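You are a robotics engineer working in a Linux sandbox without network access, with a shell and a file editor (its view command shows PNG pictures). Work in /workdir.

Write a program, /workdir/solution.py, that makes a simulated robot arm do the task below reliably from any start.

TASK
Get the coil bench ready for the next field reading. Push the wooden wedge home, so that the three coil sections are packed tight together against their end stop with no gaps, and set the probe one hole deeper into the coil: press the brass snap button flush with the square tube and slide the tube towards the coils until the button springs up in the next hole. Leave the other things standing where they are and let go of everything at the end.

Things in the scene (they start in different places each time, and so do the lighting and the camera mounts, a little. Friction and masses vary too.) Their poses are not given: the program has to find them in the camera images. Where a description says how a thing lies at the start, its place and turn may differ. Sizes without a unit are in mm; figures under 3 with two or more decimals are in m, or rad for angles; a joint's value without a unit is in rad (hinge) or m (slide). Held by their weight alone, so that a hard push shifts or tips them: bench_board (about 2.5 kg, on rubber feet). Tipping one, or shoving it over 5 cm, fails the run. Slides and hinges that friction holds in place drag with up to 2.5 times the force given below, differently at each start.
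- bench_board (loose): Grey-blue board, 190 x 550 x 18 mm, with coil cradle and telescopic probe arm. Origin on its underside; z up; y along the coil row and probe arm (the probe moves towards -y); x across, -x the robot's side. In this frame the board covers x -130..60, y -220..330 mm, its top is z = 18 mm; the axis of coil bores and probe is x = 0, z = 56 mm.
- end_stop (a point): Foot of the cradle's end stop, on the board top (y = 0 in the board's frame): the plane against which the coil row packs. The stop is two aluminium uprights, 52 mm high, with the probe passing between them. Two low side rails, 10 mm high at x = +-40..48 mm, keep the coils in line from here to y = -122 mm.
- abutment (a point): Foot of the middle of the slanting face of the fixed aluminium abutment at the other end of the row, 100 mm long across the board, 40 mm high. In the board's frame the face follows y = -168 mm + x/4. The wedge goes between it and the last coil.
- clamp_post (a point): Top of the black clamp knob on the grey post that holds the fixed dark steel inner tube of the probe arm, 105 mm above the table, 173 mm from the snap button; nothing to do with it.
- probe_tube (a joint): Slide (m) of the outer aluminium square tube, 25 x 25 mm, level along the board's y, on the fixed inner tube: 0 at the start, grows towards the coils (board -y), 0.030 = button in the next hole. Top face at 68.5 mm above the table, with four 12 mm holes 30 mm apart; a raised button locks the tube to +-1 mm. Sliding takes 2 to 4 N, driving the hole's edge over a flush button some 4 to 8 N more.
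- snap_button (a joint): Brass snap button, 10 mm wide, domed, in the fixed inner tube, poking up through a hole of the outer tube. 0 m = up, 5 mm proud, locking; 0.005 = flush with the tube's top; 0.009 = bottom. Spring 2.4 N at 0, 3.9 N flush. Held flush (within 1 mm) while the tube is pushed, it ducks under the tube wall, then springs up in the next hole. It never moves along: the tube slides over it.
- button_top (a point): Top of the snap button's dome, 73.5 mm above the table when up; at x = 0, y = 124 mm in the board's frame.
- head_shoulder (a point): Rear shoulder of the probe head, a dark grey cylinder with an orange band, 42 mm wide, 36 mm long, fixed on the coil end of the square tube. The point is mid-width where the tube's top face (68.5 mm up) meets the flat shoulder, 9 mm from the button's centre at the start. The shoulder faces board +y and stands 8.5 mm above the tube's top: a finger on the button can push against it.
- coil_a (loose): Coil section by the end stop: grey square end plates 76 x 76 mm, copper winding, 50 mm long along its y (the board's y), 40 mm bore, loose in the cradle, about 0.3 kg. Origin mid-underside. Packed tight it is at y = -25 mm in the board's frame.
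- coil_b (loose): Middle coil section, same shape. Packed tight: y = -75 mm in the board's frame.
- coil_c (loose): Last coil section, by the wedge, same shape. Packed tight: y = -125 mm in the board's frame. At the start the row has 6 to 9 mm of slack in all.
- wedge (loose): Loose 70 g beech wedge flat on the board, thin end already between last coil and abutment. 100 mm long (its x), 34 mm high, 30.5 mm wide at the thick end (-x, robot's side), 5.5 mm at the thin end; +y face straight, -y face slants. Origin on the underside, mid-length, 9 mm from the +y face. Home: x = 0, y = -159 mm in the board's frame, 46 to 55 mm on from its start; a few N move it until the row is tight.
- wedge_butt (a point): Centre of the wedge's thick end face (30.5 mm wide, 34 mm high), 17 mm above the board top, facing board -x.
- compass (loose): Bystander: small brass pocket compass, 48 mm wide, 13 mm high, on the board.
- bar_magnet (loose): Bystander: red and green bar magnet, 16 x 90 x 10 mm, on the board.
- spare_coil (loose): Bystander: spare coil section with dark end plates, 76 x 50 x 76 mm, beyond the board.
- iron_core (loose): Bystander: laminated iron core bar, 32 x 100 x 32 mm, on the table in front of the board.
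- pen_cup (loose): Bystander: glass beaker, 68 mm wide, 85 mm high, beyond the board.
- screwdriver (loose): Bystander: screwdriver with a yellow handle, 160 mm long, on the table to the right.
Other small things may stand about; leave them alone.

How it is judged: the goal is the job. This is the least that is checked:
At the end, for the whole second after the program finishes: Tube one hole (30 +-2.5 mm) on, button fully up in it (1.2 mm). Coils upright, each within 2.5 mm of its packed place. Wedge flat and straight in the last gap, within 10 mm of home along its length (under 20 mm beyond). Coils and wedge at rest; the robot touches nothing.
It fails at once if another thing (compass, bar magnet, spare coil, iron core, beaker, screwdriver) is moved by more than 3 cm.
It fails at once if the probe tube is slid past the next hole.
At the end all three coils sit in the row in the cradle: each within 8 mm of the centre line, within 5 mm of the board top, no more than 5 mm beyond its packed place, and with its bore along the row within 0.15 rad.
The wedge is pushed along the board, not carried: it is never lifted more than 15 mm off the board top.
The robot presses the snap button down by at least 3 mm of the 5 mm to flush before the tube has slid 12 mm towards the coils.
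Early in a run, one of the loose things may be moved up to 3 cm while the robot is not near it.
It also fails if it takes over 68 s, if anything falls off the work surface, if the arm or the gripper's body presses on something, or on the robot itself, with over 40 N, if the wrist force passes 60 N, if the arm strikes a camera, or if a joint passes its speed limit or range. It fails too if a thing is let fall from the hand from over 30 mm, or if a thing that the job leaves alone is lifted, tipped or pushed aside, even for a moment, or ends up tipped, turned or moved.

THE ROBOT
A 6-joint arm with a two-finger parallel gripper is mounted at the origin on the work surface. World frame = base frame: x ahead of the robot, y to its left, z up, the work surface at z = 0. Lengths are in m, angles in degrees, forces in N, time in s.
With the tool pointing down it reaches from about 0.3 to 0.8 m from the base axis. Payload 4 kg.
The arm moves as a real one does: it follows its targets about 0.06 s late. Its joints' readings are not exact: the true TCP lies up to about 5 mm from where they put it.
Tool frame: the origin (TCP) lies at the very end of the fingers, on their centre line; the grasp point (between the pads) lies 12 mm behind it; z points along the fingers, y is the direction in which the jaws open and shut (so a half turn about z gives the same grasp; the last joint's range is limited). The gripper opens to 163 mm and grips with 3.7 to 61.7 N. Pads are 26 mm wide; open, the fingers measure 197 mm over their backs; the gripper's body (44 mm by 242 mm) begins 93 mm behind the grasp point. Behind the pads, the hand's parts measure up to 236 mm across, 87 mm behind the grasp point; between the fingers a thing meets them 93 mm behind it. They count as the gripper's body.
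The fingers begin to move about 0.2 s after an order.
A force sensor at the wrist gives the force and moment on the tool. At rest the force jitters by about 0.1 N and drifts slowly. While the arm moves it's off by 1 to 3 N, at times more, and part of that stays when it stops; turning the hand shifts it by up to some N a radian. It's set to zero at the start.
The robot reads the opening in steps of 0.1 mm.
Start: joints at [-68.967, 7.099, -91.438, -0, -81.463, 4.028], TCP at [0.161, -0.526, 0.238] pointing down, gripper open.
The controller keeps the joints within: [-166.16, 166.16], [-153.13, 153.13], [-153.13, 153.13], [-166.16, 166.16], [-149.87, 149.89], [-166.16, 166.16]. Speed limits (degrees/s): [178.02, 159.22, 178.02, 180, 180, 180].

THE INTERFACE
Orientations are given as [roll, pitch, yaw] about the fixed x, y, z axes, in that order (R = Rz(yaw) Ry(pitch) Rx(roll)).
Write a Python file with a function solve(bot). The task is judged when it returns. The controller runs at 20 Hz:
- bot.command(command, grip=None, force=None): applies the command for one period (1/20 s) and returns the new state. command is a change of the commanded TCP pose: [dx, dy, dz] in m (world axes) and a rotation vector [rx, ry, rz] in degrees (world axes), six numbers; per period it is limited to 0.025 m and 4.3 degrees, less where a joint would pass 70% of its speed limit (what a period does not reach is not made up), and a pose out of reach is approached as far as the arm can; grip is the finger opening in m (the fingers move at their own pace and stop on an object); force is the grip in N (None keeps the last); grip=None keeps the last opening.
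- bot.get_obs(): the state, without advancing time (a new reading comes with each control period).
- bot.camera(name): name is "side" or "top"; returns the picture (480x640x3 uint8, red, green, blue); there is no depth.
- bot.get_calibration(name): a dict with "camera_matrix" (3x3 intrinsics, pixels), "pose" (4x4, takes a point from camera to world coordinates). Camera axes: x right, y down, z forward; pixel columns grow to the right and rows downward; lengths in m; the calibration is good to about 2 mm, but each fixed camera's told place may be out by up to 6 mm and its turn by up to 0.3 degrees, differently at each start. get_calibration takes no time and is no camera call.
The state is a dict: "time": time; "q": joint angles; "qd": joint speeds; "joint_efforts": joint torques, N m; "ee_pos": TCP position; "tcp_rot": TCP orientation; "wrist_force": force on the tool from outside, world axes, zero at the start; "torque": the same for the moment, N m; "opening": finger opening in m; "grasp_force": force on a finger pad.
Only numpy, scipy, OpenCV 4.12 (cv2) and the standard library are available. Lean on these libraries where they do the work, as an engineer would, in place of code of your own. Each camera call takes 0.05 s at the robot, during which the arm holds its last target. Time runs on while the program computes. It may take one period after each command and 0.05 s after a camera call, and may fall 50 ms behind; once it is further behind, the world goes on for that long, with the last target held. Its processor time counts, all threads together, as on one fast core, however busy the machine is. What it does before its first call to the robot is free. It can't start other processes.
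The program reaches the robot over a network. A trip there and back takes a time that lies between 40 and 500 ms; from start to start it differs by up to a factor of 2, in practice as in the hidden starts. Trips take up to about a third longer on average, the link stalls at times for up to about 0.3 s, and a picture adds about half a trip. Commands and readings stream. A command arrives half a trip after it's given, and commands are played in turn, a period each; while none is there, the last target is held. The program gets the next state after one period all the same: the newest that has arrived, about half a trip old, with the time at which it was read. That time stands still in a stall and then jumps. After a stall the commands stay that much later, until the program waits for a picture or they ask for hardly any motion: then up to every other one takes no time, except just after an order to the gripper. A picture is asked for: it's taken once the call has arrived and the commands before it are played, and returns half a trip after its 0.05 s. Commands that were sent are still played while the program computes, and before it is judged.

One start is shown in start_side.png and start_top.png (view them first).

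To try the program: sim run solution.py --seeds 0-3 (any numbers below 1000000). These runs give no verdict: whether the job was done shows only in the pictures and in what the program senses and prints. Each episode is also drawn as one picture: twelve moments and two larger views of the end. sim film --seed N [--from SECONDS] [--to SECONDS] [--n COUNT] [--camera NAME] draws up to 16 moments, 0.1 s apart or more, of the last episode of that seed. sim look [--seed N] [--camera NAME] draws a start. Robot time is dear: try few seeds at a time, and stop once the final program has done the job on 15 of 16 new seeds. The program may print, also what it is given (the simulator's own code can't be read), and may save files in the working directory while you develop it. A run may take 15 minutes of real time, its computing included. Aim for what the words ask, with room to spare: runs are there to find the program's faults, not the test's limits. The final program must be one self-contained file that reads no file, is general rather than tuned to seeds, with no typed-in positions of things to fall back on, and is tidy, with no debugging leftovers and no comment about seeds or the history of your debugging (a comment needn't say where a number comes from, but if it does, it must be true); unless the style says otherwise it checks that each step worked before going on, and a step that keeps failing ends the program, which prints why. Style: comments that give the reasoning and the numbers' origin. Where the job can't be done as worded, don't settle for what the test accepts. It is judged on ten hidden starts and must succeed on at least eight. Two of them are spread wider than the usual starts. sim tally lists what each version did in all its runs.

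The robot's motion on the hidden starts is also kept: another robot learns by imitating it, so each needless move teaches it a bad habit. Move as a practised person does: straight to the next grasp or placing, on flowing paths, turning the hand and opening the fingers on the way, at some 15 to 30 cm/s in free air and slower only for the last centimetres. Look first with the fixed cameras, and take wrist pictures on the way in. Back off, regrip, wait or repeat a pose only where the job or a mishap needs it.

View /workdir/start_side.png

View /workdir/start_top.png

```bash
cd /workdir; ls -la; sim --help; sim run --help; sim look --help; nproc; python3 -V
```

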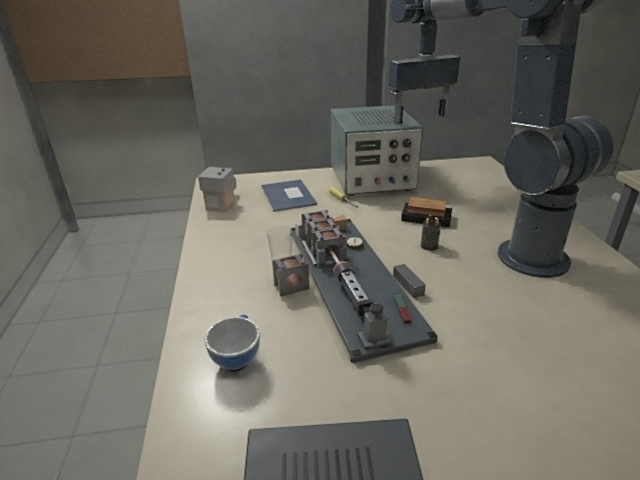

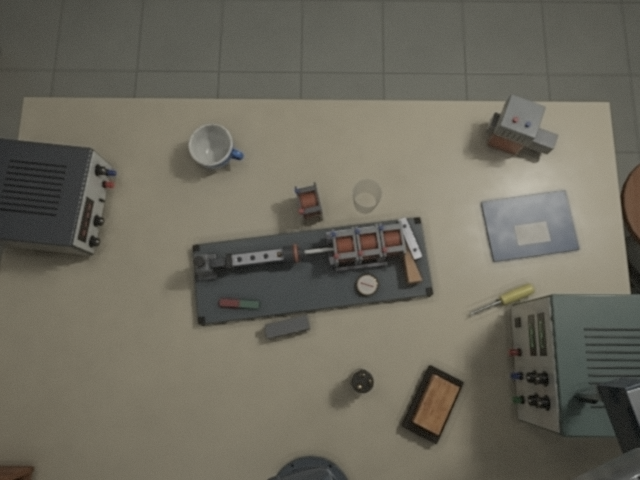

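```text
total 732
drwxr-xr-x  3 agent agent   4096 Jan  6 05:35 .
drwxr-xr-x 23 root  root    4096 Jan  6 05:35 ..
drwxr-xr-x  2 agent agent   4096 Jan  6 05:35 pics
-rw-r--r--  1 agent agent 373147 Jan  1  1970 start_side.png
-rw-r--r--  1 agent agent 356360 Jan  1  1970 start_top.png
usage: sim [-h] {run,look,film,tally} ...

positional arguments:
  {run,look,film,tally}

options:
  -h, --help            show this help message and exit
usage: sim run [-h] [--seeds SEEDS] [--film] program

positional arguments:
  program

options:
  -h, --help     show this help message and exit
  --seeds SEEDS
  --film
usage: sim look [-h] [--seed SEED] [--camera CAMERA]

options:
  -h, --help       show this help message and exit
  --seed SEED
  --camera CAMERA
4
Python 3.13.15
```

```bash
cd /workdir; mkdir -p data; cat > cap.py <<'E'
import numpy as np, pickle, time, os
def solve(bot):
    d={}
    for c in ("top","side"):
        d[c]=[]
        for i in range(3):
            d[c].append(bot.camera(c)); print(bot.get_obs()['time'])
        d[c+'_cal']=bot.get_calibration(c)
    n=len(os.listdir('/workdir/data'))
    print(n,d['top_cal'],d['side_cal'],bot.get_obs())
    pickle.dump(d,open('/workdir/data/%d_%d.pkl'%(n,int(abs(d['top_cal']['pose'][0][3])*1e6)),'wb'))
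E
time sim run cap.py --seeds 0-3; ls data pics; sim tally; sim look --seed 5
```

```text
seed 0: ran (2.21 s)
  peaks (forces smoothed over 0.04 s; joint_speed as a share of its limit): {'wrist_N': 0.03, 'joint_speed': 0.0}
  printed:
    0.1083
    0.25
    0.4417
    0.575
    0.7083
    0.8667
    1 {'camera_matrix': array([[520.93914198,   0.        , 328.08367559],
           [  0.        , 520.93914198, 242.7205469 ],
           [  0.        ,   0.        ,   1.        ]]), 'pose': array([[-0.00728662, -0.98085856,  0.19458516,  0.33273691],
           [-0.99997204,  0.0068198 , -0.00306887, -0.04761948],
           [ 0.0016831 , -0.19460208, -0.98088083,  1.20875732],
           [ 0.        ,  0.        ,  0.        ,  1.        ]])} {'camera_matrix': array([[458.49887607,   0.        , 331.87752495],
           [  0.        , 458.49887607, 237.21291884],
           [  0.        ,   0.        ,   1.        ]]), 'pose': array([[-0.9855016 ,  0.06959825, -0.15473419,  0.73417081],
           [ 0.16870342,  0.49898017, -0.85003409,  0.92298755],
           [ 0.01804841, -0.86381414, -0.50348722,  0.66259592],
           [ 0.        ,  0.        ,  0.        ,  1.        ]])} {'time': 0.8667, 'q': array([-6.89667455e+01,  7.09556206e+00, -9.15040448e+01,  2.43369738e-03,
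           -8.14635399e+01,  4.02807767e+00]), 'qd': array([ 0.00285284,  0.05688803, -0.04619233,  0.01638596,  0.02612582,
           -0.05946508]), 'joint_efforts': array([ 1.38269322e-02, -3.85114923e+01,  2.35222874e+01, -8.77529965e-01,
            2.16043377e-03,  1.07973483e-01]), 'ee_pos': array([ 0.16070236, -0.52548236,  0.23794486]), 'tcp_rot': array([ 1.79997965e+02,  6.31597842e-02, -7.29951868e+01]), 'wrist_force': array([-0.00682202, -0.04780858, -0.32342782]), 'torque': array([-0.00527363, -0.00125135,  0.0034253 ]), 'grasp_force': 0.0, 'opening': 0.163308}
seed 1: ran (2.38 s)
  peaks (forces smoothed over 0.04 s; joint_speed as a share of its limit): {'wrist_N': 0.03, 'joint_speed': 0.0}
  printed:
    0.1333
    0.3167
    0.4917
    0.675
    0.85
    1.0333
    2 {'camera_matrix': array([[520.93914198,   0.        , 328.08367559],
           [  0.        , 520.93914198, 242.7205469 ],
           [  0.        ,   0.        ,   1.        ]]), 'pose': array([[-4.14631447e-02, -9.78384686e-01,  2.02593716e-01,
             3.15230883e-01],
           [-9.99096497e-01,  4.24929415e-02,  7.34280317e-04,
            -3.70469313e-02],
           [-9.32721155e-03, -2.02380227e-01, -9.79262604e-01,
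             1.22981672e+00],
           [ 0.00000000e+00,  0.00000000e+00,  0.00000000e+00,
             1.00000000e+00]])} {'camera_matrix': array([[458.49887607,   0.        , 331.87752495],
           [  0.        , 458.49887607, 237.21291884],
           [  0.        ,   0.        ,   1.        ]]), 'pose': array([[-0.98076266,  0.11563941, -0.15726454,  0.73373751],
           [ 0.19423672,  0.49802328, -0.84513011,  0.93731646],
           [-0.01940895, -0.8594186 , -0.51090406,  0.67701427],
           [ 0.        ,  0.        ,  0.        ,  1.        ]])} {'time': 1.0333, 'q': array([-6.89665654e+01,  7.09536933e+00, -9.15036391e+01,  2.70452621e-03,
           -8.14631187e+01,  4.02810161e+00]), 'qd': array([ 0.02980895, -0.04751509, -0.03647428, -0.00031849,  0.08432619,
            0.0223839 ]), 'joint_efforts': array([-6.55119904e-03, -3.85821048e+01,  2.35525347e+01, -8.71245775e-01,
            3.44116914e-02,  2.80461598e-02]), 'ee_pos': array([ 0.16070753, -0.52548655,  0.23795001]), 'tcp_rot': array([ 1.79998303e+02,  6.21614996e-02, -7.29950708e+01]), 'wrist_force': array([-0.02085486, -0.03083418,  0.00762409]), 'torque': array([-0.00032876, -0.00236942, -0.00253899]), 'grasp_force': 0.0, 'opening': 0.163308}
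seed 2: ran (2.54 s)
  peaks (forces smoothed over 0.04 s; joint_speed as a share of its limit): {'wrist_N': 0.03, 'joint_speed': 0.0}
  printed:
    0.2333
    0.425
    0.625
    0.8083
    1.0083
    1.2
    3 {'camera_matrix': array([[520.93914198,   0.        , 328.08367559],
           [  0.        , 520.93914198, 242.7205469 ],
           [  0.        ,   0.        ,   1.        ]]), 'pose': array([[ 0.01433673, -0.98007889,  0.19809044,  0.32666028],
           [-0.99950549, -0.01959205, -0.02459536, -0.02009162],
           [ 0.02798639, -0.19763987, -0.97987512,  1.23512612],
           [ 0.        ,  0.        ,  0.        ,  1.        ]])} {'camera_matrix': array([[458.49887607,   0.        , 331.87752495],
           [  0.        , 458.49887607, 237.21291884],
           [  0.        ,   0.        ,   1.        ]]), 'pose': array([[-0.98784277,  0.07794514, -0.1345036 ,  0.73001095],
           [ 0.15541516,  0.5150734 , -0.84293862,  0.9412477 ],
           [ 0.00357626, -0.85359472, -0.52092539,  0.69877092],
           [ 0.        ,  0.        ,  0.        ,  1.        ]])} {'time': 1.2, 'q': array([-6.89671902e+01,  7.09592797e+00, -9.15042766e+01,  2.76144501e-03,
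           -8.14634961e+01,  4.02791038e+00]), 'qd': array([ 0.02618971, -0.08997928,  0.02898669, -0.09827893,  0.05982407,
            0.0020309 ]), 'joint_efforts': array([-5.06096908e-02, -3.85044316e+01,  2.34639398e+01, -8.30019753e-01,
            1.96865840e-02, -1.05074731e-02]), 'ee_pos': array([ 0.16069942, -0.52548118,  0.23793902]), 'tcp_rot': array([ 1.79998249e+02,  6.37350968e-02, -7.29955130e+01]), 'wrist_force': array([-0.15109785,  0.09048327, -0.02168554]), 'torque': array([-0.00484639, -0.00159213,  0.00087966]), 'grasp_force': 0.0, 'opening': 0.163308}
seed 3: ran (2.3 s)
  peaks (forces smoothed over 0.04 s; joint_speed as a share of its limit): {'wrist_N': 0.03, 'joint_speed': 0.0}
  printed:
    0.125
    0.3
    0.4583
    0.625
    0.7917
    0.9667
    0 {'camera_matrix': array([[520.93914198,   0.        , 328.08367559],
           [  0.        , 520.93914198, 242.7205469 ],
           [  0.        ,   0.        ,   1.        ]]), 'pose': array([[ 0.02310327, -0.98548058,  0.16820897,  0.33969   ],
           [-0.99971283, -0.02170252,  0.01016132, -0.03688988],
           [-0.00636323, -0.16839543, -0.98569898,  1.23603645],
           [ 0.        ,  0.        ,  0.        ,  1.        ]])} {'camera_matrix': array([[458.49887607,   0.        , 331.87752495],
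           [  0.        , 458.49887607, 237.21291884],
           [  0.        ,   0.        ,   1.        ]]), 'pose': array([[-0.98592458,  0.07453476, -0.14965726,  0.71371725],
           [ 0.16705369,  0.47540144, -0.86376301,  0.9468419 ],
           [ 0.0067669 , -0.87660598, -0.48116127,  0.66329148],
           [ 0.        ,  0.        ,  0.        ,  1.        ]])} {'time': 0.9667, 'q': array([-6.89667651e+01,  7.09569279e+00, -9.15044999e+01,  2.76637634e-03,
           -8.14630335e+01,  4.02789317e+00]), 'qd': array([-0.03276249, -0.02323218, -0.0269631 , -0.01201046, -0.01504719,
            0.02202876]), 'joint_efforts': array([ -0.06558983, -38.62792962,  23.47610536,  -0.85331834,
             0.10725813,  -0.06796079]), 'ee_pos': array([ 0.16070384, -0.52548126,  0.2379393 ]), 'tcp_rot': array([ 1.79998287e+02,  6.32621845e-02, -7.29950714e+01]), 'wrist_force': array([ 0.12627711, -0.21523564,  0.05932935]), 'torque': array([ 0.00168318,  0.00197261, -0.00121466]), 'grasp_force': 0.0, 'opening': 0.163308}
4 run
data:
0_339689.pkl
1_332736.pkl
2_315230.pkl
3_326660.pkl

pics:
version 1, cap.py: 4 runs, on seeds 0-3; peak wrist force 0 N, highest fall 0 mm, largest shift of a thing to be left alone 0 mm
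The program as it stands hasn't run.
picture: /workdir/pics/look_1.png

real	0m5.914s
user	0m0.028s
sys	0m0.007s
```

```bash
cd /workdir; mv data/0_* data/s3.pkl; mv data/1_* data/s0.pkl; mv data/2_* data/s1.pkl; mv data/3_* data/s2.pkl; cat > v.py <<'E'
import pickle,cv2,numpy as np
T=[];S=[]
for s in range(4):
    d=pickle.load(open(f'data/s{s}.pkl','rb'))
    T.append(d['top'][0]);S.append(d['side'][0])
    print(np.std(d['top'][0].astype(float)-d['top'][1])/1.41)
cv2.imwrite('pics/a.png',np.vstack([np.hstack(T[:2]),np.hstack(T[2:])])[...,::-1])
cv2.imwrite('pics/b.png',np.vstack([np.hstack(S[:2]),np.hstack(S[2:])])[...,::-1])
t=cv2.imread('start_top.png')[190:350,180:450]; s=cv2.imread('start_side.png')[195:375,260:450]
cv2.imwrite('pics/c.png',cv2.resize(t,None,fx=6,fy=6,interpolation=cv2.INTER_CUBIC)*1.5)
cv2.imwrite('pics/d.png',cv2.resize(s,None,fx=6,fy=6,interpolation=cv2.INTER_CUBIC)*1.4)
E
python3 v.py; python3 -c "import cv2;print(cv2.imread('pics/look_1.png').shape)"
```

View /workdir/pics/a.png

View /workdir/pics/b.png

View /workdir/pics/c.png

View /workdir/pics/d.png

```text
1.6521553136876261
1.6485904614518168
1.6458821764773126
1.6737841080834477
(480, 640, 3)
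[ WARN:0@0.172] global loadsave.cpp:1063 imwrite_ Unsupported depth image for selected encoder is fallbacked to CV_8U.
```

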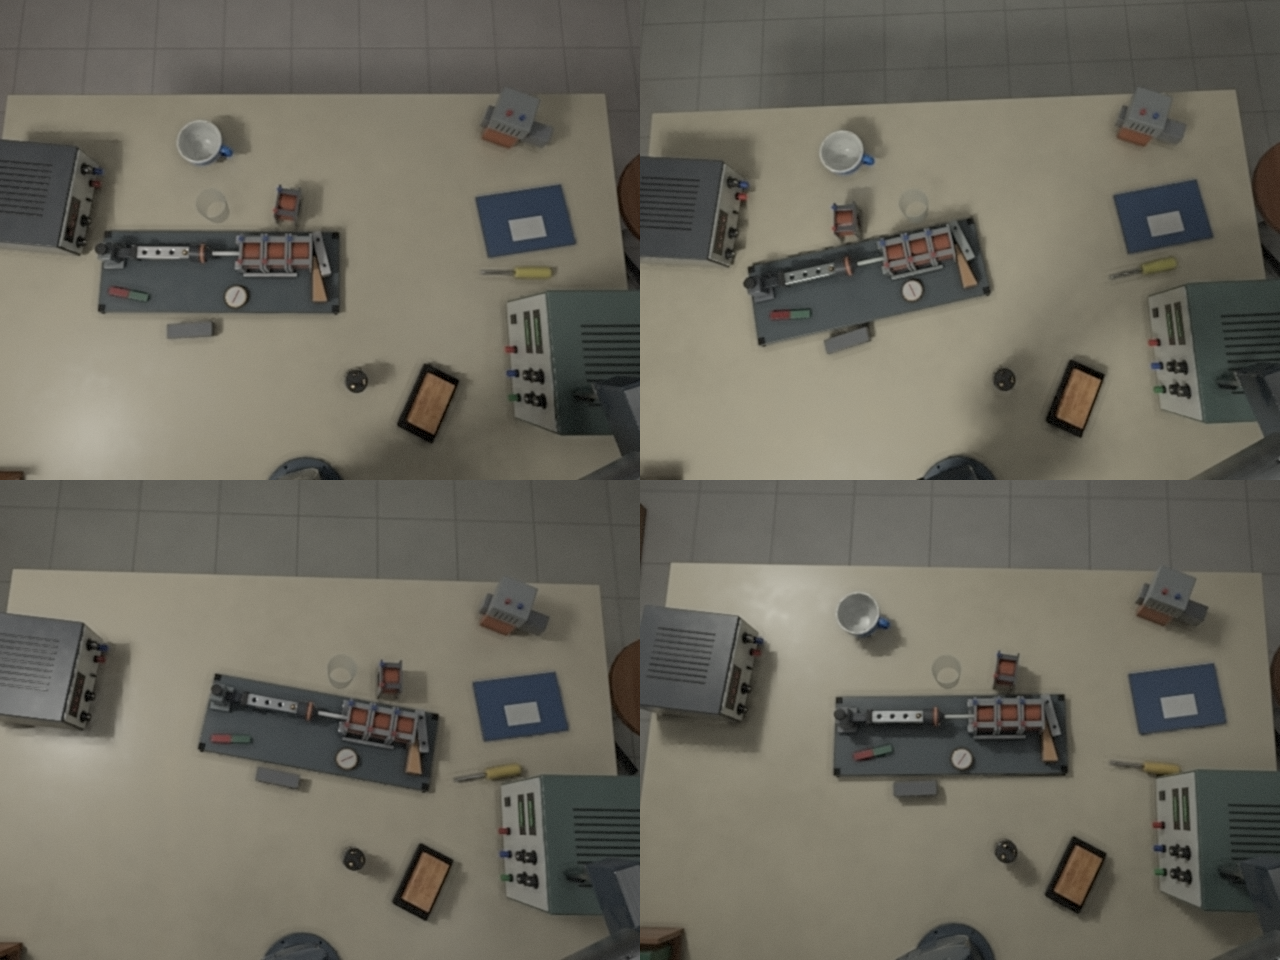

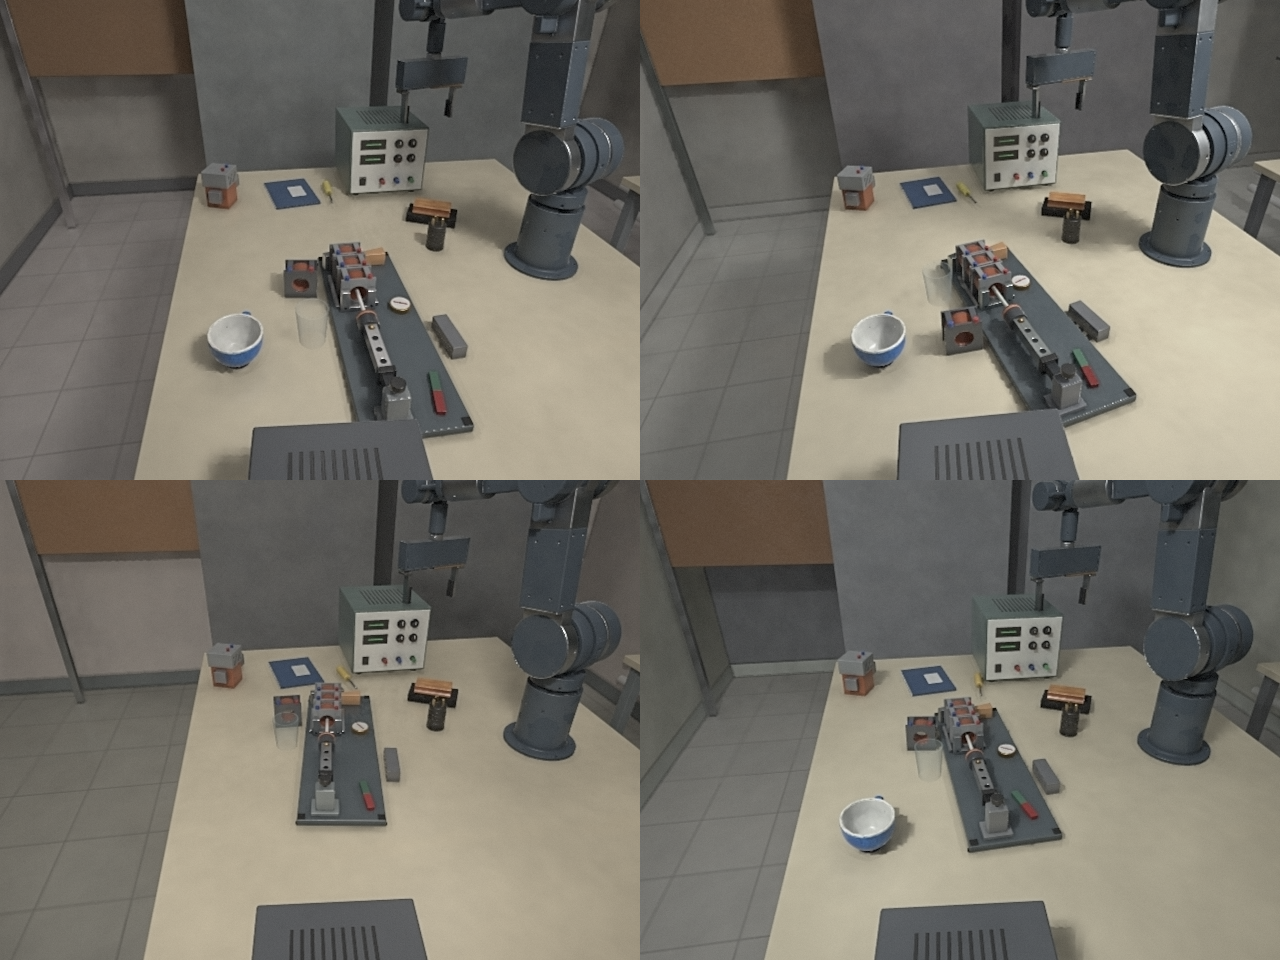

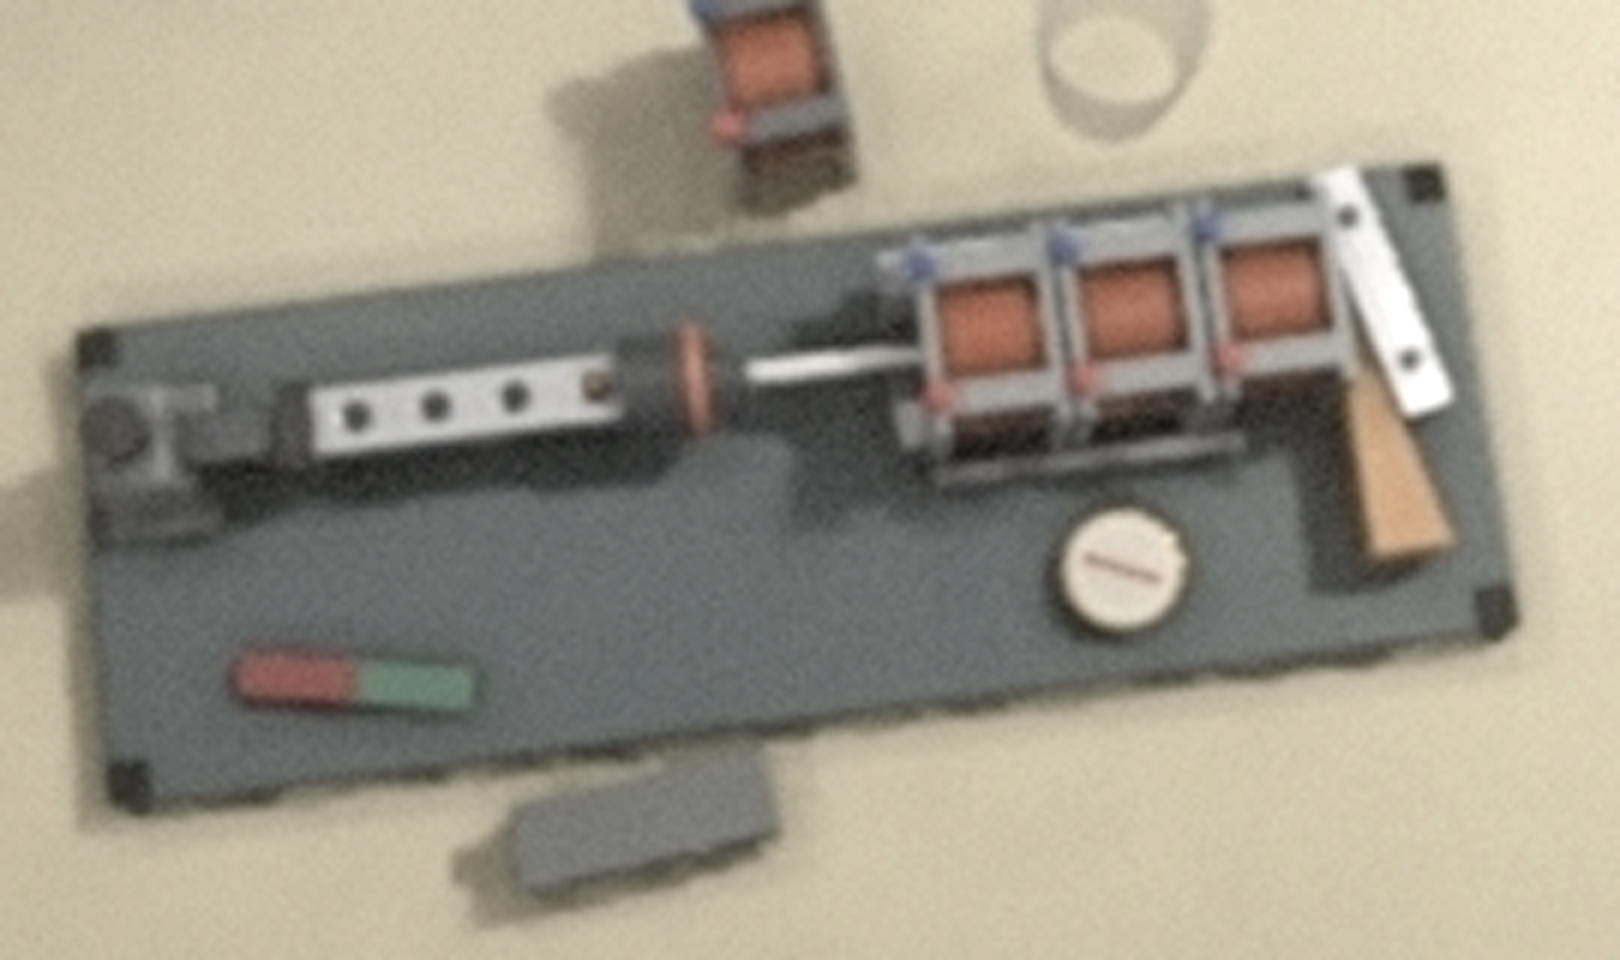

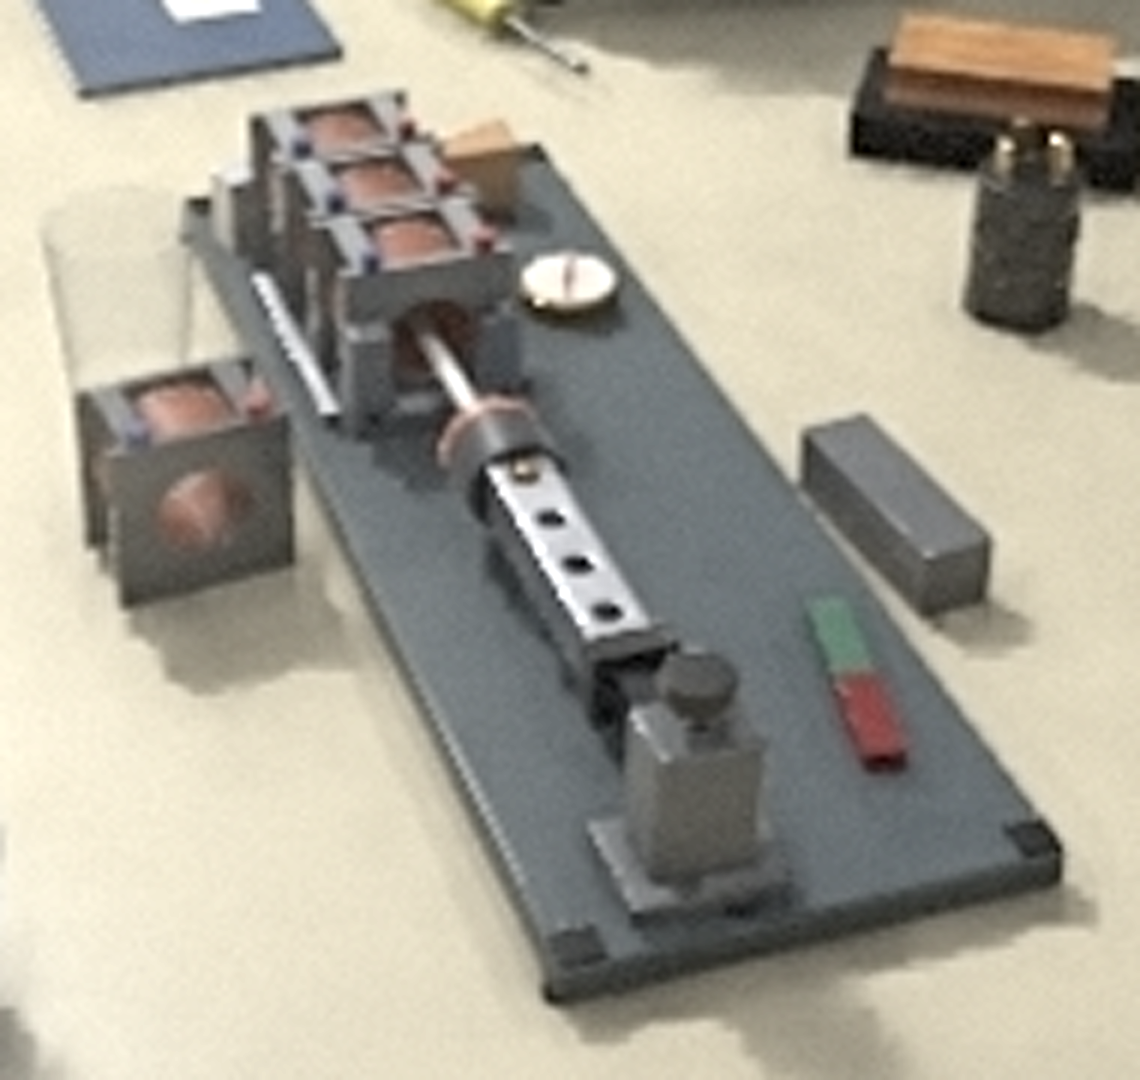

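```bash
cd /workdir; cat > cap2.py <<'E'
import numpy as np, pickle
from scipy.spatial.transform import Rotation as Ro
def solve(bot):
    s=bot.get_obs(); st={'p':s['ee_pos'].copy(),'R':Ro.from_euler('xyz',s['tcp_rot'],degrees=True)}
    out=[]
    def go(p,R,g=None):
        p=np.array(p); d=p-st['p']; r=(R*st['R'].inv()).as_rotvec(degrees=True)
        n=int(max(np.linalg.norm(d)/0.012,np.linalg.norm(r)/2.5,8))
        u=np.diff((1-np.cos(np.linspace(0,np.pi,n+1)))/2)
        for k in u: bot.command(np.r_[d*k,r*k],grip=g)
        for k in range(8): s=bot.command(np.zeros(6))
        st['p']=p;st['R']=R
        snap()
    def snap():
        out.append(dict(top=bot.camera('top'),side=bot.camera('side'),s=bot.get_obs())); s=out[-1]['s']
        print(s['time'],s['ee_pos'],st['p'],s['tcp_rot'],s['q'],s['wrist_force'],s['opening'])
    D=lambda y:Ro.from_euler('xyz',[180,0,y],degrees=True)
    snap()
    go([0.42,-0.03,0.24],D(-90),0)
    go([0.42,-0.03,0.10],D(-90))
    go([0.42,-0.03,0.16],D(-90))
    go([0.54,0.28,0.13],D(-90))
    go([0.52,0.55,0.42],D(-90))
    go([0.52,0.55,0.42],D(-20))
    go([0.56,0.66,0.50],Ro.from_euler('z',-35,degrees=True)*Ro.from_euler('x',70,degrees=True)*D(0))
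    go([0.56,0.66,0.50],Ro.from_euler('z',-35,degrees=True)*Ro.from_euler('x',70,degrees=True)*D(-90))
    pickle.dump((out,{c:bot.get_calibration(c) for c in('top','side')}),open('/workdir/data/hand.pkl','wb'))
E
sim run cap2.py --seeds 0; python3 -c "
import pickle,cv2,numpy as np
o,c=pickle.load(open('data/hand.pkl','rb'))
cv2.imwrite('pics/a.png',np.vstack([np.hstack([o[i]['top'],o[i]['side']]) for i in (2,4)])[...,::-1])
cv2.imwrite('pics/b.png',np.vstack([np.hstack([o[i]['side'],o[i+1]['side']]) for i in (5,7)])[...,::-1])"
```

View /workdir/pics/a.png

View /workdir/pics/b.png

```text
seed 0: ran (17.97 s)
  peaks (forces smoothed over 0.04 s; joint_speed as a share of its limit): {'wrist_N': 2.43, 'joint_speed': 0.72}
  printed:
    0.25 [ 0.16070038 -0.5254569   0.23767001] [ 0.16069222 -0.52546     0.23767529] [ 1.79996850e+02  9.08894228e-02 -7.29944665e+01] [-6.89665049e+01  7.12418717e+00 -9.15040680e+01  3.27869878e-03
     -8.14626311e+01  4.02746980e+00] [-0.10377194 -0.18150645  0.01917712] 0.163308
    3.2417 [ 0.4200772  -0.02997929  0.24078477] [ 0.42 -0.03  0.24] [-1.79999962e+02 -8.33440078e-02 -8.99435066e+01] [ 1.24753406e+00 -1.37339922e+01 -1.11159822e+02 -8.40312421e-02
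     -8.25758727e+01  9.12018998e+01] [ 0.80992032 -0.21408996 -0.19890208] 0.000496
    4.4667 [ 0.42078768 -0.03048372  0.10188994] [ 0.42 -0.03  0.1 ] [-1.79852360e+02 -9.29408073e-02 -8.99957953e+01] [ 1.18693761e+00 -6.98051251e+00 -1.21619758e+02 -1.05704857e-01
     -6.52151012e+01  9.12268040e+01] [ 0.69251434 -0.08170181 -0.43251199] 0.000496
    5.5417 [ 0.42034241 -0.03057016  0.16075089] [ 0.42 -0.03  0.16] [-1.79998645e+02 -1.00992931e-01 -9.00148105e+01] [ 1.18050360e+00 -1.07282282e+01 -1.17840277e+02 -1.05677006e-01
     -7.28887301e+01  9.12264067e+01] [ 0.88566686 -0.32294591 -0.2052247 ] 0.000496
    7.5583 [0.54024181 0.27937676 0.13139589] [0.54 0.28 0.13] [-1.79949447e+02 -8.63143132e-02 -8.99962200e+01] [ 3.10420395e+01  2.00906255e+01 -8.86351211e+01 -1.05611546e-01
     -7.12754723e+01  1.21072126e+02] [ 1.04206386 -0.24748509 -0.20220187] 0.000496
    9.9417 [0.51475881 0.53971272 0.4108527 ] [0.52 0.55 0.42] [-179.70863906    0.1999221   -89.93321499] [ 4.93654215e+01  5.84162962e+01 -8.14255658e-02 -1.05776197e-01
     -1.21160670e+02  1.39244142e+02] [ 0.83092011 -0.14537913  0.03179233] 0.000496
    12.05 [0.5150832  0.53871985 0.41043817] [0.52 0.55 0.42] [-179.65670704    0.2322778   -20.00420395] [ 4.90987716e+01  5.85183449e+01  9.14463517e-02  3.97410102e-01
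     -1.21334623e+02  6.93110457e+01] [-2.60598134 -0.6264132  -0.20332772] 0.000496
    14.1417 [0.55493409 0.64857289 0.49196077] [0.56 0.66 0.5 ] [-1.09556170e+02  7.19023340e-02 -3.47684026e+01] [ 50.06908865 115.689852    92.37530096   4.89809378 -86.32932737
      88.02113289] [-2.37230639 -0.46318326  1.16816144] 0.000496
    16.6417 [0.59608493 0.6317154  0.48300075] [0.56 0.66 0.5 ] [-157.03658519   69.08068288  -97.87027667] [ 44.08516715 115.85617387  90.69386915  12.92915788 -84.68356778
     165.7365248 ] [ 0.75863186 -2.12254824  2.89484384] 0.000496
seed 0 drawn, picture: /workdir/pics/film_5_0.png
1 run
```

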